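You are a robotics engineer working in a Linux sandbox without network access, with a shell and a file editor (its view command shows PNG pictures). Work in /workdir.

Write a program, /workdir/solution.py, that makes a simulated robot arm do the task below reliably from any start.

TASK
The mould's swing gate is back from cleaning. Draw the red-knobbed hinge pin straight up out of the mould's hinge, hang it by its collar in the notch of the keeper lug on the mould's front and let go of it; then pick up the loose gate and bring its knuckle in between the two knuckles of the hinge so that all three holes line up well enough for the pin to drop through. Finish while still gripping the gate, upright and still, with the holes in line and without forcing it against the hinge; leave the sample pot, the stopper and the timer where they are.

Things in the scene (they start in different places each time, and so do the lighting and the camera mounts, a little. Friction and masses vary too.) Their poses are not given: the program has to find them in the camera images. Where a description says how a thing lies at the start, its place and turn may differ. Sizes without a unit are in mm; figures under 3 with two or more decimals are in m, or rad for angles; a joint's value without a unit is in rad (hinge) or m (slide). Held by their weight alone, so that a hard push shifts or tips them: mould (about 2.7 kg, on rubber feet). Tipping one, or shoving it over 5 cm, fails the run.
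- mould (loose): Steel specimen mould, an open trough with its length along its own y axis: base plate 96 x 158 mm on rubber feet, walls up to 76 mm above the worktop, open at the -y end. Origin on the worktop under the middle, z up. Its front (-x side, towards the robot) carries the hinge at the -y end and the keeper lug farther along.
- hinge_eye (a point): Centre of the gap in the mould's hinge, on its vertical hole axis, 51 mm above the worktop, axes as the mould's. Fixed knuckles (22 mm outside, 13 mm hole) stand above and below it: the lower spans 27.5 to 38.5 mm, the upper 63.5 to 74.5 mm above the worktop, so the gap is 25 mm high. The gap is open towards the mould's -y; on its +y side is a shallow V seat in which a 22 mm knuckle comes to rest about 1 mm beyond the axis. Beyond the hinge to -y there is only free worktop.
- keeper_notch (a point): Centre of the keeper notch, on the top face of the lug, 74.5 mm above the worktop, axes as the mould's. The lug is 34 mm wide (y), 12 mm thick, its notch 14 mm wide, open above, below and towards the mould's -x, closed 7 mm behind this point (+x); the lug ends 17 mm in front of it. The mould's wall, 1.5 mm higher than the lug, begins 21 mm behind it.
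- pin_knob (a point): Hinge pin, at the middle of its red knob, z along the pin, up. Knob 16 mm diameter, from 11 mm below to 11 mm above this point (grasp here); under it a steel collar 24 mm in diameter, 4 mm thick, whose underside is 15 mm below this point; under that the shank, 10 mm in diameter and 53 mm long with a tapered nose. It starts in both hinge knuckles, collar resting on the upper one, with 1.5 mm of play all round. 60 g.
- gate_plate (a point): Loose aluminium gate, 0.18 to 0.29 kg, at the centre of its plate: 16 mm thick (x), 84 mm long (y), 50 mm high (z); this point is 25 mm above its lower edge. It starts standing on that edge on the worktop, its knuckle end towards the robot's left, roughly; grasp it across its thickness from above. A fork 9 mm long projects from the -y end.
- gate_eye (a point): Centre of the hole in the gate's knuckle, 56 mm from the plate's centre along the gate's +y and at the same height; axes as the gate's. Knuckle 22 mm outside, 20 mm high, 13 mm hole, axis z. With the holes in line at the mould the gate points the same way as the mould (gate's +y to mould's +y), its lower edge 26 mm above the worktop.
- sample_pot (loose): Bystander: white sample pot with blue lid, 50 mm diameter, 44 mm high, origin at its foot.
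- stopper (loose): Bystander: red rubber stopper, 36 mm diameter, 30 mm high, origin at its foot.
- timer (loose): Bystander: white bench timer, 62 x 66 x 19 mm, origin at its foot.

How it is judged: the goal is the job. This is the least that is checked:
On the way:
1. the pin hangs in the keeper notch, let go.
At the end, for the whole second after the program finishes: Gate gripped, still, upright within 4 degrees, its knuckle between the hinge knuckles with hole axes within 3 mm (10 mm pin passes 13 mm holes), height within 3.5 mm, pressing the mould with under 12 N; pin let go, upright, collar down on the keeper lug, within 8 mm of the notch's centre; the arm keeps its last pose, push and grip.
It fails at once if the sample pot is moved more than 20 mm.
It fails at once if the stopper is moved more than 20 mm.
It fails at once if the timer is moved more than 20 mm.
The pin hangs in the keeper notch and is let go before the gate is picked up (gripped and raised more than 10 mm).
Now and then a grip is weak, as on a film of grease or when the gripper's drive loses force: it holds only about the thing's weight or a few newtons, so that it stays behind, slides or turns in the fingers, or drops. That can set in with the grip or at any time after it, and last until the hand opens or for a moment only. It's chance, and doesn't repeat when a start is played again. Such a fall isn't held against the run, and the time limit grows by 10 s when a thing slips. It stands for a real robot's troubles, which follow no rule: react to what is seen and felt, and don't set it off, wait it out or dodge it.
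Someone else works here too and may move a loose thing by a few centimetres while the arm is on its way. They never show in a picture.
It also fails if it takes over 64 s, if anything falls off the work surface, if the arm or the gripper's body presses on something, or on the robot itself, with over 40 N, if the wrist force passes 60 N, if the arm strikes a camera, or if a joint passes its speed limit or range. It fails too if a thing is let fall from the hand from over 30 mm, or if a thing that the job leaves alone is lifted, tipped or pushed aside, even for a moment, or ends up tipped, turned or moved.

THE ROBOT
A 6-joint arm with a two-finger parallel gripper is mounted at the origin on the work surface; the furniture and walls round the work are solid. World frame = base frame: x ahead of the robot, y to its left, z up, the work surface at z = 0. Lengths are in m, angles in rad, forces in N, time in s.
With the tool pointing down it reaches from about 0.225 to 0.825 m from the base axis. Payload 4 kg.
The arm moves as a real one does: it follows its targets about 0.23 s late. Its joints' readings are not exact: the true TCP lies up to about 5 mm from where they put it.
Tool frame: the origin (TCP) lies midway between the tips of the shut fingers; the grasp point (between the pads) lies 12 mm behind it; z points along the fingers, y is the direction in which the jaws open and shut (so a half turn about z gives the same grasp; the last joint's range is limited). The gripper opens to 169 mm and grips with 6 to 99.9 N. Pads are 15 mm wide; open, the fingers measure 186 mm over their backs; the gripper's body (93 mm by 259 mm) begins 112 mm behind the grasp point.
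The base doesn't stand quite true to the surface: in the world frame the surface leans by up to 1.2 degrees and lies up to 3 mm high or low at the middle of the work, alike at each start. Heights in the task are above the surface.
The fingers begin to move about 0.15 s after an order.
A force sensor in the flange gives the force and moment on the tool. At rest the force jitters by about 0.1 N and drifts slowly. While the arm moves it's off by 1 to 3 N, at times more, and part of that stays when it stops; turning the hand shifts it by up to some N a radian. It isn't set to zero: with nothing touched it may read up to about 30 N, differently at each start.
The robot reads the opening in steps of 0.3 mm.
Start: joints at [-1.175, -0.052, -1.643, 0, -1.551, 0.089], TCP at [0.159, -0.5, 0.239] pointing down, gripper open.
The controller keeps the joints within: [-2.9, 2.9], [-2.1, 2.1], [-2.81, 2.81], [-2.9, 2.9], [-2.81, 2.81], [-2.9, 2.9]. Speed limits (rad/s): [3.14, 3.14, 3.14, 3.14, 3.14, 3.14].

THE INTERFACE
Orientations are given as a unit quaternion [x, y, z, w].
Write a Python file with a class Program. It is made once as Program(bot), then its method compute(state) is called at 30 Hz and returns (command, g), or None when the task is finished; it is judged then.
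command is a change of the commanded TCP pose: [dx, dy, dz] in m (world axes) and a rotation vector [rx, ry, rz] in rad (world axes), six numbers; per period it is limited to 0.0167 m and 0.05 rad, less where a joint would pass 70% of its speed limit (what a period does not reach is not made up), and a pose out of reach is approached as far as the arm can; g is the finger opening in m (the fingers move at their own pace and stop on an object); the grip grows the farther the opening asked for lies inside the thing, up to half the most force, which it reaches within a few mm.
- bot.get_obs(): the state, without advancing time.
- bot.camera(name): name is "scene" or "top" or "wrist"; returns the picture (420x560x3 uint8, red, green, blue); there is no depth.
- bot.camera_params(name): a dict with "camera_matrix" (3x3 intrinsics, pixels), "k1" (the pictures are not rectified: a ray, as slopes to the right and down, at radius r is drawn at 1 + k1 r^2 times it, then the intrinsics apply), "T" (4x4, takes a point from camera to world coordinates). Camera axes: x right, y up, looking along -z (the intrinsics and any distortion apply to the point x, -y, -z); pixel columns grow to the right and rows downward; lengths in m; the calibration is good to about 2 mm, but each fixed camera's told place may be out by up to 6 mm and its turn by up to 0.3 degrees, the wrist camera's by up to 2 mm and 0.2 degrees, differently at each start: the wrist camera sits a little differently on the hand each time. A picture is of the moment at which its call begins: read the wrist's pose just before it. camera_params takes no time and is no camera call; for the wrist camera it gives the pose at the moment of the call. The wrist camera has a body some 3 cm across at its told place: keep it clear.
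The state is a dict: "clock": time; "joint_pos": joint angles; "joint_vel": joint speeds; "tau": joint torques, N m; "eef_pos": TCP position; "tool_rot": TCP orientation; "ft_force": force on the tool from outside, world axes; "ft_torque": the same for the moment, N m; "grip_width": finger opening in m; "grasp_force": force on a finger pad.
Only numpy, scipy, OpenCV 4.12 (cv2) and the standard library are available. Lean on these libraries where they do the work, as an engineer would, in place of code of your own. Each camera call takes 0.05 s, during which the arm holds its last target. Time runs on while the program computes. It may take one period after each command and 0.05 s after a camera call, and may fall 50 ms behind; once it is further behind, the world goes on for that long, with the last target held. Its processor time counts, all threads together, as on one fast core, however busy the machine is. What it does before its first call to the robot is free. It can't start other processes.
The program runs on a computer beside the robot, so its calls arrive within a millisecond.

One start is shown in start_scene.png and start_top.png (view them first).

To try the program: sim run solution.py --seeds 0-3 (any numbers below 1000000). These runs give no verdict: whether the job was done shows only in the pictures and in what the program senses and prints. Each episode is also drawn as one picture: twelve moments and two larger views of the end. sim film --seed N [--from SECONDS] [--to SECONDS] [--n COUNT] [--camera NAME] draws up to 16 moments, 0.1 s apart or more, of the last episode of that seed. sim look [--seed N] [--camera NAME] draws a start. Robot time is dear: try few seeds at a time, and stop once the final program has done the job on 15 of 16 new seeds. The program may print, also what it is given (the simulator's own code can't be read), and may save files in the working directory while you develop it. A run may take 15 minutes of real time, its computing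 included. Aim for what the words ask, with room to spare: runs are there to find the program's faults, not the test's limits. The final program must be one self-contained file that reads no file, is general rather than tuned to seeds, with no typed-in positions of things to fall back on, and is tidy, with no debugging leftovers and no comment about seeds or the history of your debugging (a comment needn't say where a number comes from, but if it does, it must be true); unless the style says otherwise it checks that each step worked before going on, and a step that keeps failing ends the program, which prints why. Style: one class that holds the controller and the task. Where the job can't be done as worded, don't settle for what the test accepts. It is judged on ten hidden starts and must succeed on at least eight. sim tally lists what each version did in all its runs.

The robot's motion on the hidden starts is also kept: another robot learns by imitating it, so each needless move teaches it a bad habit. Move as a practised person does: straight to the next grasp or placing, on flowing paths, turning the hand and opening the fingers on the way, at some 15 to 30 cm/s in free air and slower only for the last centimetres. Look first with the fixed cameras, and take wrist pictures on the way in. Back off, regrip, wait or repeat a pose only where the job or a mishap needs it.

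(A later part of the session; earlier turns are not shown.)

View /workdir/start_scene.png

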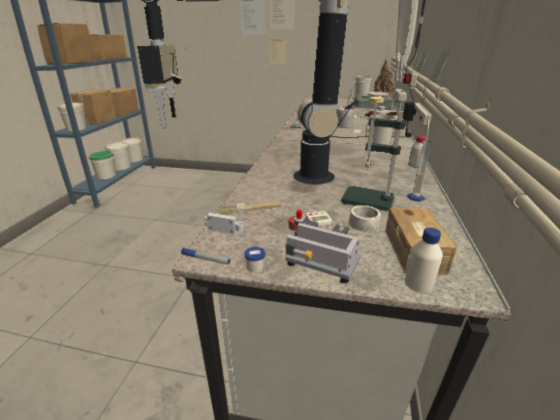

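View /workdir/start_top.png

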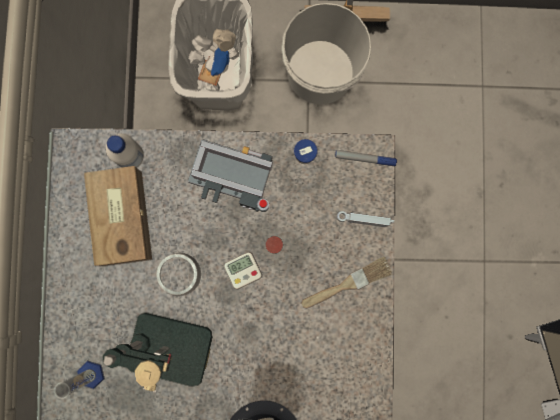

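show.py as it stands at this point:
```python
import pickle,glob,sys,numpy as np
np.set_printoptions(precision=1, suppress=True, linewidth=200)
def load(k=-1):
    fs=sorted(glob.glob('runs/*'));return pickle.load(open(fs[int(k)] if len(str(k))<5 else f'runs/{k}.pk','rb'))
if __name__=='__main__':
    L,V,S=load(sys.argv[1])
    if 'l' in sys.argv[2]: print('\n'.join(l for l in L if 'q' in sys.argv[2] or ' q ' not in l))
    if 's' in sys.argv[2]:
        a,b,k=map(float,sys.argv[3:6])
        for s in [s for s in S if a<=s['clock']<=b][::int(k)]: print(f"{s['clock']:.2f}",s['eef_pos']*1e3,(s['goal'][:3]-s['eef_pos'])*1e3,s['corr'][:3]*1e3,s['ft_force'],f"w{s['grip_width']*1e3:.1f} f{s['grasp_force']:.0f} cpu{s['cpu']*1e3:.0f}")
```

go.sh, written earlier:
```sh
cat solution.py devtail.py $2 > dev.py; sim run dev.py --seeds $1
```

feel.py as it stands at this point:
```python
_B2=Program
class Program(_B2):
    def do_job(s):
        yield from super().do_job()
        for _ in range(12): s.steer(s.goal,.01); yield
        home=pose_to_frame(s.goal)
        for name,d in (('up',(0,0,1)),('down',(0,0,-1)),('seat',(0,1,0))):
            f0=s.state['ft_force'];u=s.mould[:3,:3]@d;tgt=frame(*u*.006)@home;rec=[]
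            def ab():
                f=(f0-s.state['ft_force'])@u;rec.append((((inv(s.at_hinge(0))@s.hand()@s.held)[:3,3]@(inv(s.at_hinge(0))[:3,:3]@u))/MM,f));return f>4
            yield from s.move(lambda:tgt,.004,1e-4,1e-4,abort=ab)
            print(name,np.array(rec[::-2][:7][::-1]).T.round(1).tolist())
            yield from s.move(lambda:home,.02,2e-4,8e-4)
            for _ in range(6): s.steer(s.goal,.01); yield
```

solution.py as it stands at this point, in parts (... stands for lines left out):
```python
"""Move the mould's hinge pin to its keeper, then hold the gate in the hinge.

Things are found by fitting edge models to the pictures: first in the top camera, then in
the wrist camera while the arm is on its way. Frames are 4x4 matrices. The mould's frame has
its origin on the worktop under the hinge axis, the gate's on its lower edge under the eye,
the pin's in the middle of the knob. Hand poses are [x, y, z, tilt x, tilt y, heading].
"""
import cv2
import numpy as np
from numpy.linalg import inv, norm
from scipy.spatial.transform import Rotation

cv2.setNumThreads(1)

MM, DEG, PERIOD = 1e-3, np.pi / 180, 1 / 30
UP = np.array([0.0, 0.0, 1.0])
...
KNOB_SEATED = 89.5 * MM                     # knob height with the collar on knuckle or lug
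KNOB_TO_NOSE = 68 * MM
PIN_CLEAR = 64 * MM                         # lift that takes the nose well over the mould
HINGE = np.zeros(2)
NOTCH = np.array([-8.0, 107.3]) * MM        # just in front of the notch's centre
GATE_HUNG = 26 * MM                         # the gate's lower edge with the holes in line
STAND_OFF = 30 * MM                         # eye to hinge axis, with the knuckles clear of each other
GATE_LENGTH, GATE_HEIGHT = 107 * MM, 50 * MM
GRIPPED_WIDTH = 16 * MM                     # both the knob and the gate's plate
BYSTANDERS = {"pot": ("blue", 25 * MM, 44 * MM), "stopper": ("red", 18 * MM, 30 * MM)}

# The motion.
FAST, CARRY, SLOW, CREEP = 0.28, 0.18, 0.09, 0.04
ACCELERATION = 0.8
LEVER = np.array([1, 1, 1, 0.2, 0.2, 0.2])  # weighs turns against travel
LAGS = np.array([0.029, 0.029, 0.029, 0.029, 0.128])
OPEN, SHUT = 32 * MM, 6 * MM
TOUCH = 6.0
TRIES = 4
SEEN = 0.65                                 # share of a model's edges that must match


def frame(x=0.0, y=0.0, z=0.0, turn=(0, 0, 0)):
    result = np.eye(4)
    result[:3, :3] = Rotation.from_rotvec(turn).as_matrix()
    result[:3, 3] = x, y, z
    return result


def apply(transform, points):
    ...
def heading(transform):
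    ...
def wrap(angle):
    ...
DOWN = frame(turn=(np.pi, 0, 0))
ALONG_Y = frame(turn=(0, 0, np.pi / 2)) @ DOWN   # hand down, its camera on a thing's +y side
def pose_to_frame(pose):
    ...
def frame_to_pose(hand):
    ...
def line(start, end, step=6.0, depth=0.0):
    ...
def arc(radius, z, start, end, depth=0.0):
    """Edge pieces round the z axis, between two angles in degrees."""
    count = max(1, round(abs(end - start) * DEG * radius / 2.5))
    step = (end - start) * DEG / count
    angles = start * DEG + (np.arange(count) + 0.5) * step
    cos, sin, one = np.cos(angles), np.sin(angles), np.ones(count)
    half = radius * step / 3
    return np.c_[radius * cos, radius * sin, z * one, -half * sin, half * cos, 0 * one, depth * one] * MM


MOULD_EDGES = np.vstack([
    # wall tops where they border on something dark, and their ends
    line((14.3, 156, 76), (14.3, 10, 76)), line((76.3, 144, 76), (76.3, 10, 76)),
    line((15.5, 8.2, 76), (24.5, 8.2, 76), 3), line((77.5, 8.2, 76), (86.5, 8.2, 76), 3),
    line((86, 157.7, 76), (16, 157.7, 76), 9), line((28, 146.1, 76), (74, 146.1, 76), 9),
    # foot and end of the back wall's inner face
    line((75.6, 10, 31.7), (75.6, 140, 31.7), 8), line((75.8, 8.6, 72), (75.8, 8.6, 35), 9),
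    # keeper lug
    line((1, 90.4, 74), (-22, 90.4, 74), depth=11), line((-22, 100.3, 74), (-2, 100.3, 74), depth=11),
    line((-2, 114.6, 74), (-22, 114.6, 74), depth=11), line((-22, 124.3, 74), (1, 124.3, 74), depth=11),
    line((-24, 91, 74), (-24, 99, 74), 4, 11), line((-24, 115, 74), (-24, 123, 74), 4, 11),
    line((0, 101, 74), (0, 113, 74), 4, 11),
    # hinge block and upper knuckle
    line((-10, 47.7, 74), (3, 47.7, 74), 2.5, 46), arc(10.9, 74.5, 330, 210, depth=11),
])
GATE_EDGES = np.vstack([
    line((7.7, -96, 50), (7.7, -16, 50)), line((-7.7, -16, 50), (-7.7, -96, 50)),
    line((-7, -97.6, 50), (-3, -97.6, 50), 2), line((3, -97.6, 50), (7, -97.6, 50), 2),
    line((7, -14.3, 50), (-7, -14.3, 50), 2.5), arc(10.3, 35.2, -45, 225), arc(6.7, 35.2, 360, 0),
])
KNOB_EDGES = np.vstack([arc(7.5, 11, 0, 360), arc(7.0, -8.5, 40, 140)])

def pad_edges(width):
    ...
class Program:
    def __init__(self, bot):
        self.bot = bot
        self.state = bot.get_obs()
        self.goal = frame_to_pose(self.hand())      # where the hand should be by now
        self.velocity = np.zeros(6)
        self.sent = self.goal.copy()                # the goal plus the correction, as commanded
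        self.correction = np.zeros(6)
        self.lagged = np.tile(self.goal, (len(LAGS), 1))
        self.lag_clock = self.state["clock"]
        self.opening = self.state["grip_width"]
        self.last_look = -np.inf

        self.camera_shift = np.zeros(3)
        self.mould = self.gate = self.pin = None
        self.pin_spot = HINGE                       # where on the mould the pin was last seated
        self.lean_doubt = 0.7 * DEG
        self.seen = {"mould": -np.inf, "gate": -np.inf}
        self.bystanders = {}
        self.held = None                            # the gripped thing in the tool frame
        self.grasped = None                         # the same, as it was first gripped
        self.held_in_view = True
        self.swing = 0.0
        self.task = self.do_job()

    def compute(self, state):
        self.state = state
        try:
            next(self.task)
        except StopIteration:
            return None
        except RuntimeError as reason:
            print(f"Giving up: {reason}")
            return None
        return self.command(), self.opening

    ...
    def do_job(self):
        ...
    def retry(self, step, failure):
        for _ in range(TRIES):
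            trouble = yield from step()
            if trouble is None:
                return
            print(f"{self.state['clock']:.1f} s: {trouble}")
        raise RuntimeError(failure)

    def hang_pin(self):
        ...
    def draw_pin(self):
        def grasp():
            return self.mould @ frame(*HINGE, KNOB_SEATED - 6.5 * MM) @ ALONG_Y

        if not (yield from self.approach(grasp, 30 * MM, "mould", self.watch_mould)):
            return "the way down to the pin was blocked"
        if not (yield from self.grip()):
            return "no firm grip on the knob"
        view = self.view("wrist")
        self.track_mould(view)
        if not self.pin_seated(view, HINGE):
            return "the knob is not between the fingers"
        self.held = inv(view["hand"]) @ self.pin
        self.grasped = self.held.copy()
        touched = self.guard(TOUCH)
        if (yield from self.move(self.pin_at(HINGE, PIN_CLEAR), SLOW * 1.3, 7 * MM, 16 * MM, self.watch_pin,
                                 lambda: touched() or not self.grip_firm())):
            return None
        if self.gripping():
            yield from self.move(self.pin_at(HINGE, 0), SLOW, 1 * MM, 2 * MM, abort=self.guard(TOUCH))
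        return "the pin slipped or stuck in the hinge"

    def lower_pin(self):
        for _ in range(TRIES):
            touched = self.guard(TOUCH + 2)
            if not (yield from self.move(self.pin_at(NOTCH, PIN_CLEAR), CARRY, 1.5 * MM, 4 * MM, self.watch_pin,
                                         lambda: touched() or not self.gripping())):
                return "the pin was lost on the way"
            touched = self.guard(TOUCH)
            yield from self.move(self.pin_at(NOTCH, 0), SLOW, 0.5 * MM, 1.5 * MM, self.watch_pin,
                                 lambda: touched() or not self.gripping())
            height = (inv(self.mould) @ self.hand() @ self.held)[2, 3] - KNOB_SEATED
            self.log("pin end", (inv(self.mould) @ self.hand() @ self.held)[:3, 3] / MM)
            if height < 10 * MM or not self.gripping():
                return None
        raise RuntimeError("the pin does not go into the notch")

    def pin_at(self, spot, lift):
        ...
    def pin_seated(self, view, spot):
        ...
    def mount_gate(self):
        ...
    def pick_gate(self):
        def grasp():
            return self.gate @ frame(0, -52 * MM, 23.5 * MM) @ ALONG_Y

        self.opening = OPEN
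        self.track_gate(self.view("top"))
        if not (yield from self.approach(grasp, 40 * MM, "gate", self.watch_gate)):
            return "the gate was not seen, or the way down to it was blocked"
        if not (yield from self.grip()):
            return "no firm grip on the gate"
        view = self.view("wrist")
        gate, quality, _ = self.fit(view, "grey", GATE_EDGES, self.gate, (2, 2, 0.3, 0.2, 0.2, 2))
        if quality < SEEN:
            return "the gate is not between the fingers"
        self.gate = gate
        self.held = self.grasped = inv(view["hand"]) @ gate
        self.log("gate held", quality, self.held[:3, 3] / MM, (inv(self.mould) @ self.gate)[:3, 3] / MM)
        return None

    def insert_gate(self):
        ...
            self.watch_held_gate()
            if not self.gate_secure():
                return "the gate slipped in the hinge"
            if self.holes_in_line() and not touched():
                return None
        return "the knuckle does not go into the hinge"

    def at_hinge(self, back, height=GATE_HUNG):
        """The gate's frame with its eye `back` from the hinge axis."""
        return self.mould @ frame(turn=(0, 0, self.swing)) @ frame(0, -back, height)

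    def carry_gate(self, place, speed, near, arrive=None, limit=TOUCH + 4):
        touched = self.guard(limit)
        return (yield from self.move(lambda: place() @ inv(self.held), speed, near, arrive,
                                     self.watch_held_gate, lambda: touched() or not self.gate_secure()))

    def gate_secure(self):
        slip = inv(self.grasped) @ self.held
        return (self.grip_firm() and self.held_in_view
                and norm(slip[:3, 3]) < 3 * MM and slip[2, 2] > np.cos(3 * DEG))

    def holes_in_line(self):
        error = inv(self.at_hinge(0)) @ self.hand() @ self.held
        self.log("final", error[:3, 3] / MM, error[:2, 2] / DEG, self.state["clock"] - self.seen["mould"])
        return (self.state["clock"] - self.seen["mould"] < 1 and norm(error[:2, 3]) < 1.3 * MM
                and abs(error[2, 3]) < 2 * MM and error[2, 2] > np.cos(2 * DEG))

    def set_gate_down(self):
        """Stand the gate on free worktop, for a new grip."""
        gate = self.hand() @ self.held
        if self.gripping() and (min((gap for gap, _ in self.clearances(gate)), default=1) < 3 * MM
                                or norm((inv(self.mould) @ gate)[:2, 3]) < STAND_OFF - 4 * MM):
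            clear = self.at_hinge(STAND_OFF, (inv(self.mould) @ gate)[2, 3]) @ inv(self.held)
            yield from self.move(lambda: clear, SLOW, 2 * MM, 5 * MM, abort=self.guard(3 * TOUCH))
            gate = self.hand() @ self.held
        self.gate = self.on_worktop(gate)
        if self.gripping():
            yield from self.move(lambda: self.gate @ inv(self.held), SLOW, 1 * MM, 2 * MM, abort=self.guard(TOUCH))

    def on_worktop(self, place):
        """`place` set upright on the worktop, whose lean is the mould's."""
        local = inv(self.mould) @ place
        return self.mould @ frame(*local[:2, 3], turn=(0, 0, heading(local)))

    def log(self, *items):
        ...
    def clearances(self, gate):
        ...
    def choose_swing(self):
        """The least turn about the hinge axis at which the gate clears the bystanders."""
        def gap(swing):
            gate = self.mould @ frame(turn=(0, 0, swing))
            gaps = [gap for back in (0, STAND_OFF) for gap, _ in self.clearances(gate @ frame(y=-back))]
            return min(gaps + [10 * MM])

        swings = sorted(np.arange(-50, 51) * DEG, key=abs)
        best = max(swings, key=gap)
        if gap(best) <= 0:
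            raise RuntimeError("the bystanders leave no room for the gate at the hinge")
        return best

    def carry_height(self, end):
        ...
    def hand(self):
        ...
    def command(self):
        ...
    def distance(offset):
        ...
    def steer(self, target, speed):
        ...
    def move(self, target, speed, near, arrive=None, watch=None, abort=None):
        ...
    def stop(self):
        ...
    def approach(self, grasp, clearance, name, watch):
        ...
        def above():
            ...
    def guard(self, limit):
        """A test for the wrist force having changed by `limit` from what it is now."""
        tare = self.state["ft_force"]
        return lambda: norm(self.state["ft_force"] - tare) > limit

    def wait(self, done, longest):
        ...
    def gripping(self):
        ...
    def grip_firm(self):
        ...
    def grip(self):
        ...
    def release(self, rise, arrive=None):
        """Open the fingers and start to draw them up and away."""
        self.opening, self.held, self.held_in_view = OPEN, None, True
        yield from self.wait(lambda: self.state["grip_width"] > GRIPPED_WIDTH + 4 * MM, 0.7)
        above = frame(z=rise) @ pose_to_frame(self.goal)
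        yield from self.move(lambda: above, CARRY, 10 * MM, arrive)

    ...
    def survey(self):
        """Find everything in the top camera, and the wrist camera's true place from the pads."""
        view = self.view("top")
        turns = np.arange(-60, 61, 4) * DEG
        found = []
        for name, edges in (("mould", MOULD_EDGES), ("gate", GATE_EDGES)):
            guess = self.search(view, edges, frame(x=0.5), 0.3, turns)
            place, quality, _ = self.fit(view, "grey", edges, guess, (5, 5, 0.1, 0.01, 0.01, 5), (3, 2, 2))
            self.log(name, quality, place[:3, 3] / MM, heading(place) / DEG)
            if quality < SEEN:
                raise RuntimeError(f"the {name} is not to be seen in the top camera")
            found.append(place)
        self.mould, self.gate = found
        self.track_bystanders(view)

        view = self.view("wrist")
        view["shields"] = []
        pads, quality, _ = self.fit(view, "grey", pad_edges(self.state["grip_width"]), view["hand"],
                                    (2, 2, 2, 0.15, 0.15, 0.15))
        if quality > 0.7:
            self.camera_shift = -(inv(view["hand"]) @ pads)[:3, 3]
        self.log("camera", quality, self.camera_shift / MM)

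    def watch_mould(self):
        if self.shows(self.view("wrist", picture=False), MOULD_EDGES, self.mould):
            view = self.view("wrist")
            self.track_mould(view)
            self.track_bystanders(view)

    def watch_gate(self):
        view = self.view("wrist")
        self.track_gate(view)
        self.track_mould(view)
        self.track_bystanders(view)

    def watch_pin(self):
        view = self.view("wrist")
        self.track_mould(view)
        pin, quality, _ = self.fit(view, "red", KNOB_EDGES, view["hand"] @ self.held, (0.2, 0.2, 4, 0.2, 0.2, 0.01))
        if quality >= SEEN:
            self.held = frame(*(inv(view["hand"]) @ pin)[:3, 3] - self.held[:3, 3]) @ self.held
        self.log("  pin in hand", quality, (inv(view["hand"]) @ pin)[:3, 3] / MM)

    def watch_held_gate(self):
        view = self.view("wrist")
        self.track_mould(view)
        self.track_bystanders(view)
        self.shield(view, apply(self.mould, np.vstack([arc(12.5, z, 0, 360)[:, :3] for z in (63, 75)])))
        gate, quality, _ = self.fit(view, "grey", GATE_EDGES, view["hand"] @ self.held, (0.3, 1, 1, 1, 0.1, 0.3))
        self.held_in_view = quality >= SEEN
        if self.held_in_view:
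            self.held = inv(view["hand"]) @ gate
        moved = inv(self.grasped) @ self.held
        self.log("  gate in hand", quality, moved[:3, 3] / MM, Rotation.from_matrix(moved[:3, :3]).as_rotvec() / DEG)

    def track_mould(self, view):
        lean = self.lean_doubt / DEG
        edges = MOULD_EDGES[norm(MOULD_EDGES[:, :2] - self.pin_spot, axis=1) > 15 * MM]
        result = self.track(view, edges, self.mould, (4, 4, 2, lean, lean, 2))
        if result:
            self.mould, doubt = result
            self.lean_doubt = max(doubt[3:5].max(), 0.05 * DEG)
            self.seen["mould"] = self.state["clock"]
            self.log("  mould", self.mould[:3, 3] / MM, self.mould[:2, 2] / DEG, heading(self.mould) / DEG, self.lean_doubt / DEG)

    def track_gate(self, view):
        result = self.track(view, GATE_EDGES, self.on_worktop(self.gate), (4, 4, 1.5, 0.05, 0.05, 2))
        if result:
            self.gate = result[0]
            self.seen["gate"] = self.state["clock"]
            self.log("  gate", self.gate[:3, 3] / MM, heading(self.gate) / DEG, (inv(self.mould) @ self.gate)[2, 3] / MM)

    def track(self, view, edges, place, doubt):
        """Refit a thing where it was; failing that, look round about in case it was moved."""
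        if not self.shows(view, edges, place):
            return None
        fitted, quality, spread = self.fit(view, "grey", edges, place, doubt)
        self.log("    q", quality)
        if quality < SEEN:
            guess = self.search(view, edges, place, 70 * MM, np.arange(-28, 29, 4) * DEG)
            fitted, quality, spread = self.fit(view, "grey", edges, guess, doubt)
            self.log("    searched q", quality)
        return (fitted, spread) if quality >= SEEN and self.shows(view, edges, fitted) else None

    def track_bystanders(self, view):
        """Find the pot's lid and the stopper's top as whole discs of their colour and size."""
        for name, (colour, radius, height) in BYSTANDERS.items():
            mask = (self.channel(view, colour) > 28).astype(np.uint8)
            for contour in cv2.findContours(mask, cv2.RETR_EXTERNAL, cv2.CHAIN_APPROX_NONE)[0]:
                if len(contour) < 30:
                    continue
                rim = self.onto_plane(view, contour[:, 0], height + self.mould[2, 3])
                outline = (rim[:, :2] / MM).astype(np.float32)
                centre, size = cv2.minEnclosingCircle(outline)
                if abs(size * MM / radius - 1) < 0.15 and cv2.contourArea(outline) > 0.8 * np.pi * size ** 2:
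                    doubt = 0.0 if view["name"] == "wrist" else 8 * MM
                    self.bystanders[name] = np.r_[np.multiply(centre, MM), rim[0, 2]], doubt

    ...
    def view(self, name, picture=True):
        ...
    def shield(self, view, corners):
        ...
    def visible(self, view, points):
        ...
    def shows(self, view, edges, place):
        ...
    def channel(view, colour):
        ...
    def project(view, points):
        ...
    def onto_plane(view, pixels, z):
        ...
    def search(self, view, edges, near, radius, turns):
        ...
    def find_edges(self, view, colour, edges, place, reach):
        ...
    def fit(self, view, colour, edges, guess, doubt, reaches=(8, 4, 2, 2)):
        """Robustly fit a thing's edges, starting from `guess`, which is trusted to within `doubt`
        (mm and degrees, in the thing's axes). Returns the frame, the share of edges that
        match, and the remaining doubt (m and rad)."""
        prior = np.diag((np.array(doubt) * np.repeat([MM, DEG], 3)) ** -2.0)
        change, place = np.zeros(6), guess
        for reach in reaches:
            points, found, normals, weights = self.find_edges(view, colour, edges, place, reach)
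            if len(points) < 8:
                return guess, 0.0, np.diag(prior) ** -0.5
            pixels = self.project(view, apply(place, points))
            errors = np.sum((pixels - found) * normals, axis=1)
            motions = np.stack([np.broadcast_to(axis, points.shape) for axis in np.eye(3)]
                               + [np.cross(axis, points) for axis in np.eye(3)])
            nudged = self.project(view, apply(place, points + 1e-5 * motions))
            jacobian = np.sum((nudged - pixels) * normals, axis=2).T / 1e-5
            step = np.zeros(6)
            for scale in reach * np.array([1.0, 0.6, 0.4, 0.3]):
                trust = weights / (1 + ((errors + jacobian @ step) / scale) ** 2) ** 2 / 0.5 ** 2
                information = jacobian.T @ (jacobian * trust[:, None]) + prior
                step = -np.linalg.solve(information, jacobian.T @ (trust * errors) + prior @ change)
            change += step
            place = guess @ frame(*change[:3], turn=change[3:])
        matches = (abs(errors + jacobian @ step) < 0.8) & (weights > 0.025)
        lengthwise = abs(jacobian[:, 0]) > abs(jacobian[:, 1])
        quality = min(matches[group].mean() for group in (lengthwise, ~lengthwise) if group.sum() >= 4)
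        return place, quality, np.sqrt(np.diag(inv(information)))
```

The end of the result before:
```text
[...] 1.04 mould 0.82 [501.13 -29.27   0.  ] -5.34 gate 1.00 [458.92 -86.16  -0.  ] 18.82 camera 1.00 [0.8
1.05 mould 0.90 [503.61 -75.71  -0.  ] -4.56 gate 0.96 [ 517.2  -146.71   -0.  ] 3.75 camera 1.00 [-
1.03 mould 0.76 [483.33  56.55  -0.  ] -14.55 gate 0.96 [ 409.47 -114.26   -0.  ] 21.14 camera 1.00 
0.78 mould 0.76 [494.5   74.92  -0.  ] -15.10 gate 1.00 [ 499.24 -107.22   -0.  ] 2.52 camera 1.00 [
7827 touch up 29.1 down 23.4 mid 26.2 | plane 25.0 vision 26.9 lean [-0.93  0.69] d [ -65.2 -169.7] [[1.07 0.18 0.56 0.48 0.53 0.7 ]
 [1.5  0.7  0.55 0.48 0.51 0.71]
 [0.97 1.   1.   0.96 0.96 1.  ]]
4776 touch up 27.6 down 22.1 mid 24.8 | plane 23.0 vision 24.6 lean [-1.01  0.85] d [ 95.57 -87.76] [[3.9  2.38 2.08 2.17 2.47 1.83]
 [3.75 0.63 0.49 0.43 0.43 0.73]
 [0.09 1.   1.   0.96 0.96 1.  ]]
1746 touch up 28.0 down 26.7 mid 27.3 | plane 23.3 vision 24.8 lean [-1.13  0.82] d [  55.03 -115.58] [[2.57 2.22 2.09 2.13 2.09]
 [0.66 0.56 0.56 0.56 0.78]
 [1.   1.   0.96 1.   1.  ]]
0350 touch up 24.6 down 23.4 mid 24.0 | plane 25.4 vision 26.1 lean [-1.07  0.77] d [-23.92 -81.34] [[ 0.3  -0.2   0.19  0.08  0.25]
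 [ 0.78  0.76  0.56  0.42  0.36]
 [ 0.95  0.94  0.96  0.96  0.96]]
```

```bash
cd /workdir; python3 - <<'E'
from ed import *
# fused doubts
rep('''        self.lean_doubt = 0.7 * DEG
''','''        self.doubt = {"mould": MOULD_DOUBT, "gate": GATE_DOUBT}
''')
rep('''# The motion.''','''# How far an estimate is trusted, in mm and degrees along and about the thing's own axes.
MOULD_DOUBT = (4, 4, 3, 0.7, 0.7, 2)
GATE_DOUBT = (4, 4, 3, 0.05, 0.05, 2)
LEAST_DOUBT = (4, 4, 0.35, 0.05, 0.05, 2)
SEEN = 0.65                                 # share of a model's edges that must match

# The motion.''')
between('SEEN = 0.65                                 # share of a model\'s edges that must match\n\n\ndef frame','\n\ndef frame','') if 0 else None
i=s.rindex('SEEN = 0.65');j=s.index('\n',i)
import ed; ed.s=ed.s  # placeholder
E
python3 - <<'E'
s=open('solution.py').read()
def rep(a,b):
    global s
    assert s.count(a)>=1,a
    s=s.replace(a,b)
def between(a,b,new):
    global s
    i=s.index(a);j=s.index(b,i);s=s[:i]+new+s[j:]
between('SEEN = 0.65','\n\ndef frame','')
rep('''        self.lean_doubt = 0.7 * DEG
''','''        self.doubt = {"mould": MOULD_DOUBT, "gate": GATE_DOUBT}
''')
rep('''# The motion.''','''# How far an estimate is trusted, in mm and degrees along and about the thing's own axes.
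MOULD_DOUBT = (4, 4, 3, 0.7, 0.7, 2)
GATE_DOUBT = (4, 4, 3, 0.05, 0.05, 2)
LEAST_DOUBT = (4, 4, 0.35, 0.05, 0.05, 2)
SEEN = 0.6                                  # share of a model's edges that must match

# The motion.''')
rep('0.28, 0.18, 0.09, 0.04','0.28, 0.22, 0.11, 0.045');rep('ACCELERATION = 0.8','ACCELERATION = 0.9')
between('    def watch_gate(self):','    def track_bystanders','''    def watch_gate(self):
        if self.shows(self.view("wrist", picture=False), GATE_EDGES, self.gate):
            view = self.view("wrist")
            self.track_gate(view)
            self.track_mould(view)
            self.track_bystanders(view)

    def watch_pin(self):
        """Follow the mould, and the pin if it slides down between the fingers."""
        view = self.view("wrist")
        self.track_mould(view)
        pin, quality, _ = self.fit(view, "red", KNOB_EDGES, view["hand"] @ self.held, (0.1, 0.2, 4, 0.1, 0.1, 0.01))
        slide = (inv(view["hand"]) @ pin)[2, 3] - self.held[2, 3]
        if quality >= SEEN and slide > 1.5 * MM:
            self.held = frame(z=slide) @ self.held
        self.log("  pin in hand", quality, slide / MM)

    def watch_held_gate(self):
        """Follow the mould and the bystanders, and note if the gate has shifted in the fingers."""
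        view = self.view("wrist")
        self.track_mould(view)
        self.track_bystanders(view)
        shift = self.shoulder_row(view) - self.gripped_row
        self.slipped |= not abs(shift) < 1.0
        self.log("  gate in hand", shift)

    def shoulder_row(self, view):
        """The picture row of the held plate's top front edge, which any slide or turn shifts."""
        _, found, _, weights = self.find_edges(view, "grey", SHOULDER_EDGES, view["hand"] @ self.held, 4)
        return np.median(found[:, 1]) if np.sum(weights > 0.2) >= 4 else np.nan

    def track_mould(self, view):
        unhidden = norm(MOULD_EDGES[:, :2] - self.pin_spot, axis=1) > 15 * MM
        self.mould = self.track(view, "mould", MOULD_EDGES[unhidden], self.mould)

    def track_gate(self, view):
        self.gate = self.track(view, "gate", GATE_EDGES, self.upright(self.gate))

    def track(self, view, name, edges, place):
        """Refit a thing where it was; failing that, look round about in case it was moved."""
        if not self.shows(view, edges, place):
            return place
        fitted, quality, doubt = self.fit(view, "grey", edges, place, self.doubt[name])
        self.log("    q", name, quality)
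        if quality < SURE:
            guess = self.search(view, edges, place, 70 * MM, np.arange(-28, 29, 4) * DEG)
            other = self.fit(view, "grey", edges, guess, self.doubt[name])
            self.log("    searched", name, other[1])
            if other[1] > quality and self.shows(view, edges, other[0]):
                fitted, quality, doubt = other
        if quality < SEEN:
            return place
        self.seen[name], self.doubt[name] = self.state["clock"], np.maximum(doubt, LEAST_DOUBT)
        self.log("  " + name, fitted[:3, 3] / MM, fitted[:2, 2] / DEG, heading(fitted) / DEG, doubt[2:4])
        return fitted

''')
rep("SEEN = 0.6                                  # share of a model's edges that must match","SEEN, SURE = 0.6, 0.72                      # shares of a model's edges that match")
rep('''    line((7, -14.3, 50), (-7, -14.3, 50), 2.5), arc''','''    SHOULDER_EDGES, arc''')
rep('GATE_EDGES = np','SHOULDER_EDGES = line((7, -14.3, 50), (-7, -14.3, 50), 2.5)\nGATE_EDGES = np')
rep('''        prior = np.diag((np.array(doubt) * np.repeat([MM, DEG], 3)) ** -2.0)''','''        units = np.repeat([MM, DEG], 3)
        prior = np.diag((doubt * units) ** -2.0)''')
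rep('return guess, 0.0, np.diag(prior) ** -0.5','return guess, 0.0, doubt')
rep('np.sqrt(np.diag(inv(information)))','np.sqrt(np.diag(inv(information))) / units')
rep('''match, and the remaining doubt (m and rad).''','match, and the remaining doubt.')
between('    def on_worktop(','    def log(','''    def upright(self, place):
        """`place` with the worktop's lean, which is the mould's."""
        local = inv(self.mould) @ place
        return self.mould @ frame(*local[:3, 3], turn=(0, 0, heading(local)))

''')
rep('''        self.gate = self.on_worktop(gate)
''','''        height = (inv(self.mould) @ gate)[2, 3] - (inv(self.mould) @ self.gate)[2, 3]
        self.gate, self.doubt["gate"] = self.upright(gate) @ frame(z=-height), GATE_DOUBT
''')
rep('(2, 2, 0.3, 0.2, 0.2, 2))','(2, 2, 0.05, 0.05, 0.05, 2))')
rep('''        self.held = self.grasped = inv(view["hand"]) @ gate
''','''        self.held = inv(view["hand"]) @ gate
        self.gripped_row = self.shoulder_row(view)
''')
rep('        self.grasped = self.held.copy()\n','')
between('        self.grasped = None','        self.swing = 0','''        self.gripped_row = np.nan
        self.slipped = False
''')
rep('self.opening, self.held, self.held_in_view = OPEN, None, True','self.opening, self.held, self.slipped = OPEN, None, False')
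between('    def gate_secure','    def holes_in_line','''    def gate_secure(self):
        return self.grip_firm() and not self.slipped

''')
rep('''        self.track_gate(self.view("top"))
''','''        view = self.view("top")
        self.track_gate(view)
        self.track_bystanders(view)
''')
rep('''                    doubt = 0.0 if view["name"] == "wrist" else 8 * MM
                    self.bystanders[name] = np.r_[np.multiply(centre, MM), rim[0, 2]], doubt''','''                    centre = np.r_[np.multiply(centre, MM), rim[0, 2]]
                    if view["name"] == "wrist":
                        self.bystanders[name] = centre, 0.0
                    elif name not in self.bystanders or norm(centre - self.bystanders[name][0]) > 18 * MM:
                        self.bystanders[name] = centre, 10 * MM''')
rep('self.pin_at(NOTCH, 0), SLOW','self.pin_at(NOTCH, 0.6 * MM), SLOW')
rep('SLOW * 1.3, 7','SLOW, 7')
rep('''        tare = self.state["ft_force"]
        return lambda: norm(self.state["ft_force"] - tare) > limit''','''        tare = self.force()
        return lambda: norm(self.force() - tare) > limit

    def force(self):
        return np.median(self.forces, axis=0)''')
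rep('''        self.state = state
''','''        self.state = state
        self.forces.append(state["ft_force"])
''')
rep('''        self.last_look = -np.inf
''','''        self.forces = deque(maxlen=3)
        self.last_look = -np.inf
''')
rep('import cv2\n','from collections import deque\n\nimport cv2\n')
between('        for _ in range(TRIES):\n            if not (yield from self.carry_gate(lambda: self.at_hinge(STAND_OFF)','    def at_hinge','''        for trim in np.array([0, 2, -2, 0]) * MM:
            height = GATE_HUNG + trim
            if not (yield from self.carry_gate(lambda: self.at_hinge(STAND_OFF, height), SLOW, 1.5 * MM, 2.5 * MM)):
                return "the gate slipped or caught in front of the hinge"
            touched = self.guard(TOUCH)
            yield from self.carry_gate(lambda: self.at_hinge(0, height), CREEP, 0.2 * MM, 0.6 * MM, TOUCH)
            self.watch_held_gate()
            if not self.gate_secure():
                return "the gate slipped in the hinge"
            if self.holes_in_line(height) and not touched():
                return None
        return "the knuckle does not go into the hinge"

''')
rep('def holes_in_line(self):','def holes_in_line(self, height):');rep('inv(self.at_hinge(0)) @','inv(self.at_hinge(0, height)) @')
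rep('def at_hinge(self, back, height=GATE_HUNG)','def at_hinge(self, back, height)')
rep('np.arange(-50, 51)','np.arange(-45, 46)')
open('solution.py','w').write(s)
E
sed -i 's/s.at_hinge(0)/s.at_hinge(0,GATE_HUNG)/g' feel.py
bash go.sh 5-8 feel.py | grep -v 'camera\| 0.00 '
```

```text
seed 5: ran (34.3 s, 0.42 s of it while the program computed)
  peaks (forces smoothed over 0.04 s; joint_speed as a share of its limit): {'wrist_N': 4.75, 'joint_speed': 0.26}
  printed:
    4.30 pin seated 1.00 [ 0.14 -0.81 89.53] [-1.21  0.03 -5.94]
    4.97 pin seated 0.13 [ -8.91 105.39  89.5 ] [105.31  -7.22  -2.29]
    4.97 pin seated 1.00 [-0.28 -0.82 89.57] [-0.92  1.3  -2.25]
    5.0 s: the pin slipped or stuck in the hinge
    6.10 pin seated 1.00 [-0.05 -0.84 89.54] [-0.68  0.12 -6.51]
    6.77 pin seated 0.07 [ -8.77 105.49  89.5 ] [105.63  -7.69  -2.12]
    6.77 pin seated 1.00 [-0.01 -0.81 89.56] [-0.66  1.19 -2.15]
    6.8 s: the pin slipped or stuck in the hinge
    7.90 pin seated 1.00 [-0.15 -0.8  89.53] [-1.07  0.09 -6.46]
    11.33 pin end [ -7.87 107.95  91.36]
    11.77 pin seated 1.00 [ -7.8  107.78  89.59] [-0.51  0.61 -4.61]
    14.57 gate held 0.97 [51.99 -0.06 24.19] [  69.9  -107.67   -2.15]
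    18.15 final [ 0.17 -0.14  0.04] [-0.05 -0.02] 0.00
    Done: the pin hangs in the keeper and the gate's hole is in line.
    up [[6.0, 5.8, 5.6, 5.6, 5.6, 5.6, 5.6], [0.5, 0.6, 0.4, 0.4, 0.2, -0.1, 0.4]]
    down [[6.0, 6.0, 6.0, 6.1, 6.1, 6.1, 6.1], [0.7, 0.7, 0.9, 1.0, 0.9, 0.6, 1.0]]
    seat [[0.4, 0.6, 0.7, 0.7, 0.7, 0.8, 1.0], [0.4, 0.5, 1.2, 1.9, 2.7, 3.3, 4.3]]
    ID 1799214788492730248
seed 6: ran (30.21 s, 0.46 s of it while the program computed)
  peaks (forces smoothed over 0.04 s; joint_speed as a share of its limit): {'wrist_N': 17.79, 'joint_speed': 0.4}
  printed:
    4.39 pin seated 1.00 [ 0.13 -0.8  89.51] [-1.08  0.05 -5.78]
    7.83 pin end [ -8.23 108.08  91.35]
    8.26 pin seated 1.00 [ -8.02 107.58  89.57] [-0.06  1.3  -3.82]
    11.01 gate held 1.00 [52.33 -0.07 24.29] [-18.16 -82.29  -1.52]
    14.2 s: the gate slipped or caught in front of the hinge
    15.86 gate held 1.00 [51.77 -0.13 24.27] [ -1.45 -32.86  -0.33]
    18.52 final [-0.39 -0.03 -0.01] [0.02 0.01] 0.00
    Done: the pin hangs in the keeper and the gate's hole is in line.
    up [[0.5, 0.5, 0.6, 1.0, 1.9, 2.6, 2.8], [-0.1, -0.2, -0.4, -0.1, -0.0, 1.7, 4.1]]
    down [[1.9, 2.1, 2.1, 2.3, 2.4, 2.7, 3.0], [1.0, 0.5, 0.3, 0.6, 0.6, 2.0, 5.4]]
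    seat [[1.3, 1.4, 1.4, 1.4, 1.4, 1.3, 1.3], [1.3, 2.4, 3.3, 3.0, 3.0, 3.2, 4.4]]
    ID 1799214788492563082
seed 7: ran (26.25 s, 0.43 s of it while the program computed)
  peaks (forces smoothed over 0.04 s; joint_speed as a share of its limit): {'wrist_N': 7.49, 'joint_speed': 0.23}
  printed:
    4.50 pin seated 1.00 [ 0.04 -0.87 89.54] [-1.28 -0.02 -5.77]
    7.90 pin end [ -8.18 107.98  91.31]
    8.33 pin seated 1.00 [ -7.64 107.01  89.6 ] [-0.51  1.35 -4.03]
    11.60 gate held 1.00 [52.35 -0.15 24.3 ] [   1.85 -216.73   -2.68]
    16.10 final [ 0.37 -0.08  0.11] [-0.04  0.03] 0.00
    Done: the pin hangs in the keeper and the gate's hole is in line.
    up [[1.3, 2.0, 2.6, 2.8, 2.8, 2.9, 3.0], [0.3, -0.5, -0.4, 1.3, 2.1, 2.6, 4.2]]
    down [[1.1, 1.7, 2.1, 2.4, 2.4, 2.5, 2.6], [0.9, 0.6, 0.4, 1.5, 2.4, 3.3, 4.6]]
    seat [[1.6, 1.7, 1.7, 1.7, 1.7, 1.7, 1.7], [1.8, 3.0, 3.4, 3.4, 3.6, 3.4, 5.2]]
    ID 1799214788493736069
seed 8: ran (24.12 s, 0.47 s of it while the program computed)
  peaks (forces smoothed over 0.04 s; joint_speed as a share of its limit): {'wrist_N': 7.56, 'joint_speed': 0.26}; upsets: ['gate was moved 16 mm at 2.8 s']
  printed:
    4.51 pin seated 1.00 [ 0.48 -0.73 89.52] [-1.16  0.02 -5.93]
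    7.97 pin end [ -7.93 108.16  91.19]
    8.41 pin seated 1.00 [ -7.78 107.3   89.57] [-0.93  0.68 -4.29]
    11.11 gate held 1.00 [52.29 -0.09 24.41] [-13.35 -52.64  -0.92]
    11.11 swing -9.00 0.03
    13.71 final [-0.3  -0.37 -0.  ] [-0.04 -0.  ] 0.00
    Done: the pin hangs in the keeper and the gate's hole is in line.
    up [[0.4, 0.7, 1.2, 1.8, 2.4, 2.6, 2.7], [-0.1, 0.5, 0.4, 0.4, 0.8, 3.1, 4.2]]
    down [[2.0, 2.2, 2.3, 2.5, 2.6, 2.7, 3.0], [0.3, -0.0, 0.5, 0.3, 0.3, 1.0, 4.4]]
    seat [[0.7, 0.8, 0.8, 0.8, 0.8, 0.8, 0.8], [0.7, 1.7, 3.0, 3.3, 2.8, 3.0, 4.6]]
    ID 1799214788501968579
seed 5 drawn, picture: /workdir/pics/film_42_5.png
seed 6 drawn, picture: /workdir/pics/film_42_6.png
seed 7 drawn, picture: /workdir/pics/film_42_7.png
seed 8 drawn, picture: /workdir/pics/film_42_8.png
4 run
```

```bash
cd /workdir; python3 show.py 1799214788492730248 s 4.2 4.9 1; python3 show.py 1799214788492730248 s 17.5 34 20;  python3 show.py 1799214788492563082 lq | awk '$1>10.5 && $1<16.5';python3 show.py 1799214788492563082 s 12.5 15.5 2; sim film --seed 5 --from 17.5 --to 33 --n 8 --camera wrist
```

```text
4.20 [475.1 -32.9  85.1] [-0.  -0.1 -0.9] [ 2.3  0.8 -0.1] [  1.9 -12.7  -1.4] w31.1 f0 cpu1
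4.23 [475.1 -32.8  85. ] [-0.  -0.2 -0.7] [ 2.3  0.7 -0.2] [  1.7 -12.7  -1.4] w26.5 f0 cpu1
4.27 [475.2 -32.7  84.9] [-0.1 -0.4 -0.6] [ 2.3  0.6 -0.2] [  2.2 -12.6  -1.8] w20.0 f0 cpu1
4.30 [475.2 -32.6  84.8] [-0.1 -0.4  0.5] [ 2.3  0.6 -0.3] [  1.6 -12.8  -0.5] w15.1 f50 cpu69
4.43 [475.2 -32.6  84.8] [-0.1 -0.3  2.5] [ 2.3  0.5 -0.3] [  2.  -13.1   0.3] w14.8 f50 cpu1
4.47 [475.2 -32.6  84.8] [-0.2 -0.2  5.5] [ 2.3  0.4 -0.4] [  2.  -13.1   0.5] w14.8 f50 cpu1
4.50 [475.2 -32.6  84.8] [-0.3 -0.1  9.1] [ 2.2  0.4 -0.4] [  2.3 -12.9   0.1] w15.1 f28 cpu1
4.53 [475.2 -32.6  84.8] [0. 0. 0.] [ 2.2  0.3 -0.4] [  1.8 -12.8  -0.5] w15.7 f9 cpu3
4.57 [475.2 -32.6  84.7] [ 0. -0.  0.] [ 2.2  0.3 -0.1] [  2.2 -12.7  -1. ] w15.7 f3 cpu1
4.60 [475.2 -32.6  84.8] [ 0.  -0.  -0.1] [2.2 0.3 0.3] [  2.8 -12.7  -1.2] w15.7 f2 cpu1
4.63 [474.7 -32.6  84.7] [ 0.5 -0.   0. ] [2.3 0.3 0.7] [  2.5 -12.6  -1.5] w15.7 f2 cpu1
4.67 [474.6 -32.6  84.8] [ 0.6  0.  -0. ] [2.4 0.3 1. ] [  2.3 -11.9  -1.3] w15.7 f2 cpu2
4.70 [474.6 -32.6  84.7] [0.6 0.  0. ] [2.5 0.3 1.3] [  2.  -12.9  -1.1] w16.9 f0 cpu1
4.73 [474.6 -32.6  84.7] [0.6 0.  1. ] [2.6 0.3 1.4] [  2.3 -12.   -1.2] w21.3 f0 cpu1
4.77 [474.6 -32.6  84.7] [0.6 0.  3. ] [2.7 0.3 1.4] [  1.9 -12.8  -1.5] w26.5 f0 cpu1
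4.80 [474.6 -32.6  84.7] [ 0.6 -0.   6. ] [2.7 0.3 1.4] [  2.3 -12.5  -1.7] w29.3 f0 cpu1
4.83 [474.5 -32.6  84.8] [ 0.7 -0.  10. ] [2.8 0.3 1.4] [  2.6 -12.6  -1.5] w30.8 f0 cpu1
4.87 [474.3 -32.6  84.9] [ 0.9  0.  14.4] [2.9 0.3 1.4] [  1.8 -12.5  -2.4] w31.4 f0 cpu1
4.90 [473.9 -32.6  85.4] [ 1.3  0.  17.8] [3.2 0.3 1.5] [  2.2 -12.1  -2.8] w31.7 f0 cpu2
17.52 [ 466.3 -102.2   51.1] [1.3 8.1 0.4] [2.5 0.1 0.5] [  2.6 -12.5  -4.5] w15.7 f50 cpu2
18.33 [468.4 -86.5  51.5] [-0.   1.  -0.1] [ 2.1 -0.6 -0.2] [  1.8 -12.5  -4.1] w15.7 f50 cpu1
19.00 [467.9 -85.4  51.6] [ 0.5 -0.2  1.5] [2.3 0.8 0.1] [  2.  -12.8  -4. ] w15.7 f50 cpu1
19.67 [468.8 -85.2  55.2] [-0.4 -0.3  0.6] [ 2.8 -0.4  0.3] [  2.8 -12.1  -5. ] w15.7 f50 cpu1
20.33 [468.4 -86.   57.2] [-0.1  0.5  0.1] [ 2.3  0.1 -0.2] [  2.1 -12.3  -5.1] w15.7 f50 cpu1
21.00 [468.3 -85.4  57.4] [ 0. -0.  0.] [ 2.3  0.5 -0.2] [  2.1 -12.9  -4.9] w15.7 f50 cpu2
21.67 [468.4 -85.   57.4] [-0.1 -0.5 -0.1] [ 2.2 -0.1 -0.3] [  2.4 -12.3  -4.5] w15.7 f50 cpu1
22.33 [468.3 -85.5  57.5] [ 0.   0.  -0.1] [ 2.3 -0.2 -0.5] [  2.5 -12.   -4.7] w15.7 f50 cpu2
23.00 [468.5 -85.8  57.5] [-0.2  0.3 -0.2] [ 1.8  0.6 -0.8] [  2.1 -12.3  -5.1] w15.7 f50 cpu1
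23.67 [468.2 -85.1  57.1] [ 0.1 -0.4  0.2] [ 1.4  0.4 -0.8] [  1.9 -12.7  -4.6] w15.7 f50 cpu2
24.33 [467.6 -85.5  56.8] [ 0.7 -0.   0.6] [ 2.7 -0.2  0.2] [  2.  -13.   -3.9] w15.7 f50 cpu1
25.00 [468.5 -86.   57.7] [-0.3  0.5 -0.3] [3.2 0.3 0.5] [  1.9 -12.6  -5.6] w15.7 f50 cpu3
25.67 [468.9 -85.5  57.7] [-0.6  0.  -0.4] [ 2.1  0.5 -0.3] [  2.1 -12.5  -5.4] w15.7 f50 cpu1
26.33 [468.  -85.1  57.2] [ 0.3 -0.4  0.2] [ 1.4 -0.2 -0.8] [  2.5 -12.6  -4.6] w15.7 f50 cpu3
27.00 [467.8 -85.6  54.2] [ 0.6  0.  -2.7] [ 2.3 -0.2 -0.8] [  2.6 -12.5  -3.9] w15.7 f50 cpu2
27.67 [468.4 -85.9  51. ] [ 0.   0.3 -0.8] [ 2.3  0.7 -0.2] [  1.6 -12.7  -2.8] w15.7 f50 cpu2
28.33 [468.5 -85.3  48.5] [ 0.  -0.4 -1. ] [ 2.2  0.4 -0.2] [  2.1 -12.9  -3.1] w15.7 f50 cpu2
29.00 [468.4 -85.6  45.8] [ 0.1 -0.  -0.4] [ 2.2 -0.1 -0.1] [  1.5 -13.1  -2.8] w15.7 f50 cpu1
29.67 [468.5 -85.7  45.4] [-0.   0.1  2.6] [ 2.3  0.2 -0.1] [  1.5 -13.3  -2.3] w15.7 f50 cpu1
30.33 [467.9 -85.3  52.3] [ 0.5 -0.3 -0.9] [ 3.3 -0.   0.8] [  2.4 -12.   -4.7] w15.7 f50 cpu1
31.00 [469.6 -84.9  52.5] [-0.8  1.9 -1.1] [ 2.1  0.8 -1.4] [ -0.6 -15.   -4.3] w15.7 f50 cpu1
31.67 [468.8 -84.5  50.6] [-0.4 -1.   0.8] [ 1.1 -0.6 -0.5] [  1.5 -12.9  -4.6] w15.7 f50 cpu1
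32.33 [467.5 -86.2  51.2] [0.9 0.7 0.1] [2.8 0.2 0.7] [  2.1 -12.2  -4.2] w15.7 f50 cpu1
10.53     q gate 0.96
10.53   gate [442.4  -63.09   0.11] [-1.07  0.74] 28.78 [0.26 0.05]
11.01 gate held 1.00 [52.33 -0.07 24.29] [-18.16 -82.29  -1.52]
11.01 swing 0.00 0.03
11.06   gate in hand 0.01
11.34   gate in hand 0.02
11.66   gate in hand 0.02
11.97   gate in hand -0.02
12.29     q mould 0.71
12.29     searched mould 0.71
12.29   mould [466.4   16.76   0.81] [-1.05  0.74] -4.38 [0.28 0.05]
12.29   gate in hand -0.81
12.61     q mould 0.76
12.61   mould [466.51  16.9    0.57] [-1.05  0.74] -4.39 [0.26 0.05]
12.61   gate in hand -4.07
14.16     q gate 0.57
14.16     searched gate 0.57
14.21     q gate 0.96
14.21   gate [462.56 -15.94   0.34] [-1.05  0.74] -2.89 [0.74 0.05]
14.21     q mould 0.76
14.21   mould [466.73  16.72   0.49] [-1.05  0.74] -4.39 [0.28 0.05]
14.49     q gate 1.00
14.49   gate [462.59 -15.95   0.18] [-1.05  0.74] -2.75 [0.53 0.05]
14.49     q mould 0.76
14.49   mould [466.77  16.75   0.46] [-1.06  0.74] -4.36 [0.29 0.05]
14.81     q gate 0.96
14.81   gate [462.52 -15.9    0.14] [-1.06  0.74] -2.86 [0.39 0.05]
14.81     q mould 0.76
14.81   mould [466.64  16.76   0.43] [-1.07  0.74] -4.39 [0.27 0.05]
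15.12     q gate 0.96
15.12   gate [462.42 -15.86   0.19] [-1.07  0.74] -2.82 [0.31 0.05]
15.12     q mould 0.76
15.12   mould [466.57  16.8    0.36] [-1.06  0.74] -4.35 [0.26 0.05]
15.44     q gate 1.00
15.44   gate [462.33 -15.79   0.3 ] [-1.06  0.74] -2.84 [0.31 0.05]
15.44     q mould 0.75
15.44   mould [466.44  16.9    0.28] [-1.05  0.74] -4.41 [0.24 0.05]
15.86 gate held 1.00 [51.77 -0.13 24.27] [ -1.45 -32.86  -0.33]
15.86 swing 0.00 0.03
15.91     q mould 0.73
15.91   mould [466.29  16.99   0.11] [-1.03  0.75] -5.04 [0.23 0.05]
15.91   gate in hand -0.01
16.16     q mould 0.73
16.16   mould [466.29  16.97   0.03] [-1.02  0.75] -5.03 [0.23 0.05]
16.16   gate in hand -0.03
16.48     q mould 0.76
16.48   mould [466.57  16.9    0.14] [-1.02  0.75] -4.42 [0.25 0.05]
16.48   gate in hand 0.00
12.51 [459.4 -66.3  56.6] [-0.2  1.6 -3.2] [ 0.7 -1.2 -1.9] [-6.2  5.5 -0.8] w15.7 f50 cpu1
12.57 [458.9 -65.9  55.9] [ 0.3  1.3 -3.2] [ 0.9 -1.1 -1.8] [-6.7  5.2 -1. ] w15.7 f50 cpu1
12.69 [458.6 -65.8  54.3] [ 0.3 -0.1 -1.9] [ 1.2 -0.8 -1.7] [-7.3  5.1 -2. ] w15.7 f50 cpu2
12.76 [458.4 -65.9  53.7] [ 0.5 -0.1 -8. ] [ 1.4 -0.5 -1.6] [-6.7  5.2 -1.4] w15.7 f50 cpu1
12.82 [458.5 -66.   52.9] [  0.6  -0.1 -14.5] [ 1.5 -0.4 -1.5] [-6.8  5.6 -0.6] w15.7 f50 cpu1
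12.89 [458.8 -66.1  50.5] [  0.4  -0.  -18.9] [ 1.4 -0.3 -1.4] [-6.8  5.8 -0.1] w15.7 f50 cpu2
12.96 [458.8 -66.2  46.1] [  0.5  -0.  -18.3] [ 1.4 -0.3 -1.1] [-6.1  5.3 -0.9] w15.7 f50 cpu1
13.03 [458.6 -66.3  40.7] [  0.7   0.1 -14.6] [ 1.5 -0.2 -0.6] [-6.6  4.9 -2.1] w15.7 f50 cpu1
13.09 [458.3 -66.6  35.6] [  1.    0.3 -10.2] [ 1.8 -0.1 -0.2] [-6.6  5.2 -1.7] w15.7 f50 cpu1
13.16 [458.2 -67.   31.7] [ 1.1  0.7 -6.6] [2.1 0.2 0. ] [-6.7  5.7 -2. ] w15.7 f50 cpu2
13.22 [458.4 -67.8  29.7] [ 0.9  1.5 -4.8] [ 2.3  0.7 -0.1] [-8.5  6.3  9.2] w15.7 f50 cpu1
13.29 [458.8 -68.   29.5] [-0.1  0.   0.1] [ 2.2  1.2 -0.8] [-10.9   3.6  18.8] w15.7 f50 cpu1
13.36 [459.  -68.   29.4] [-0.3  0.1  0.1] [ 2.2  1.5 -1.6] [-10.9   4.3  19.1] w15.7 f50 cpu0
13.43 [459.2 -68.   29.1] [-0.5  0.1  0.4] [ 2.1  1.6 -1.9] [-6.5  4.4  2.5] w16.6 f0 cpu1
13.49 [460.1 -68.   28.5] [-1.4  0.1  4. ] [ 1.6  1.6 -1.5] [-6.3  5.4  1.1] w26.5 f0 cpu1
13.56 [460.3 -68.   28.5] [-1.6  0.1 11.1] [ 1.1  1.6 -1.1] [-6.6  4.9  1.1] w30.5 f0 cpu1
13.62 [459.8 -68.   28.5] [-1.1  0.1 22. ] [ 1.   1.6 -0.5] [-5.6  5.   0.4] w31.7 f0 cpu1
13.69 [457.1 -67.8  30. ] [ 1.6 -0.1 34. ] [1.9 1.5 0.5] [-6.8  5.1 -1.2] w32.0 f0 cpu1
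13.76 [454.4 -67.5  35.4] [ 4.3 -0.4 40. ] [3.5 1.4 1.4] [-8.7  5.3 -0.4] w32.0 f0 cpu1
13.82 [455.4 -67.4  44.7] [ 3.3 -0.5 40. ] [4.2 1.2 1.5] [-6.6  5.2  0.3] w32.0 f0 cpu0
13.89 [457.3 -67.3  56. ] [ 1.4 -0.6 35.9] [4.  1.1 1. ] [-6.3  4.9  1. ] w32.0 f0 cpu1
13.96 [459.2 -67.3  67.2] [-0.5 -0.7 29. ] [3.2 0.9 0.3] [-6.7  5.5  0.5] w32.0 f0 cpu1
14.03 [460.7 -67.3  76.9] [-2.  -0.7 21.1] [ 2.3  0.8 -0.4] [-6.8  5.4  1. ] w32.0 f0 cpu1
14.09 [461.3 -67.2  84.6] [-2.6 -0.7 14.2] [ 1.5  0.6 -0.8] [-6.7  5.9  1.5] w32.0 f0 cpu1
14.16 [460.7 -67.3  90. ] [-2.  -0.7  8.3] [ 1.5  0.4 -0.9] [-6.5  6.   2.2] w32.0 f0 cpu155
14.32 [458.3 -67.2  95.9] [ 0.5 -0.7 -2.1] [ 1.9  0.2 -0.6] [-6.8  6.2  1.4] w32.0 f0 cpu2
14.39 [457.5 -67.2  96.5] [  1.5  -0.6 -11.3] [ 2.4  0.  -0.5] [-6.6  5.7  1.7] w32.0 f0 cpu1
14.46 [457.6 -67.2  96.4] [  1.6  -0.5 -19.7] [ 2.7 -0.1 -0.6] [-7.8  6.2  1.8] w32.0 f0 cpu2
14.57 [461.3 -67.4  91.2] [ -1.8  -0.3 -20.9] [ 1.3 -0.2 -1.5] [-7.1  5.2  1.7] w32.0 f0 cpu1
14.64 [461.3 -67.4  85.9] [ -1.8  -0.2 -18.8] [ 0.5 -0.2 -1.8] [-6.3  5.4  1.3] w32.0 f0 cpu2
14.71 [460.6 -67.6  80.1] [ -1.   -0.  -14.5] [ 0.5 -0.2 -1.6] [-6.   5.   1.4] w32.0 f0 cpu1
14.78 [459.5 -67.6  74.7] [  0.1   0.1 -13.4] [ 0.9 -0.2 -1.1] [-7.   5.1  0.8] w32.0 f0 cpu2
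14.89 [457.6 -67.8  67.8] [  2.    0.2 -13.7] [ 1.8 -0.1 -0.6] [-7.3  6.   1.5] w32.0 f0 cpu1
14.96 [457.8 -67.8  64.6] [  1.8   0.3 -17.9] [ 2.4 -0.  -0.3] [-7.5  5.5  1.7] w32.0 f0 cpu1
15.03 [458.4 -67.9  60.8] [  1.2   0.3 -21.4] [ 2.4  0.1 -0.1] [-7.4  5.1  2.3] w32.0 f0 cpu1
15.09 [459.  -67.9  55.9] [  0.5   0.3 -23.5] [2.3 0.1 0. ] [-6.7  5.2  2.2] w32.0 f0 cpu2
15.21 [459.3 -67.8  45.4] [  0.2   0.3 -17.5] [2.3 0.2 0.3] [-6.3  5.   0.8] w32.0 f0 cpu2
15.28 [459.2 -67.8  40.1] [  0.3   0.3 -14.2] [2.4 0.2 0.5] [-7.3  5.4  0.9] w32.0 f0 cpu1
15.34 [459.2 -67.8  35.7] [  0.2   0.3 -10.7] [2.5 0.3 0.6] [-6.7  5.1  1.5] w32.0 f0 cpu1
15.41 [459.2 -67.8  32.2] [ 0.2  0.3 -7.6] [2.5 0.4 0.6] [-6.2  6.1  1.1] w32.0 f0 cpu2
picture: /workdir/pics/part_0_5.png
```

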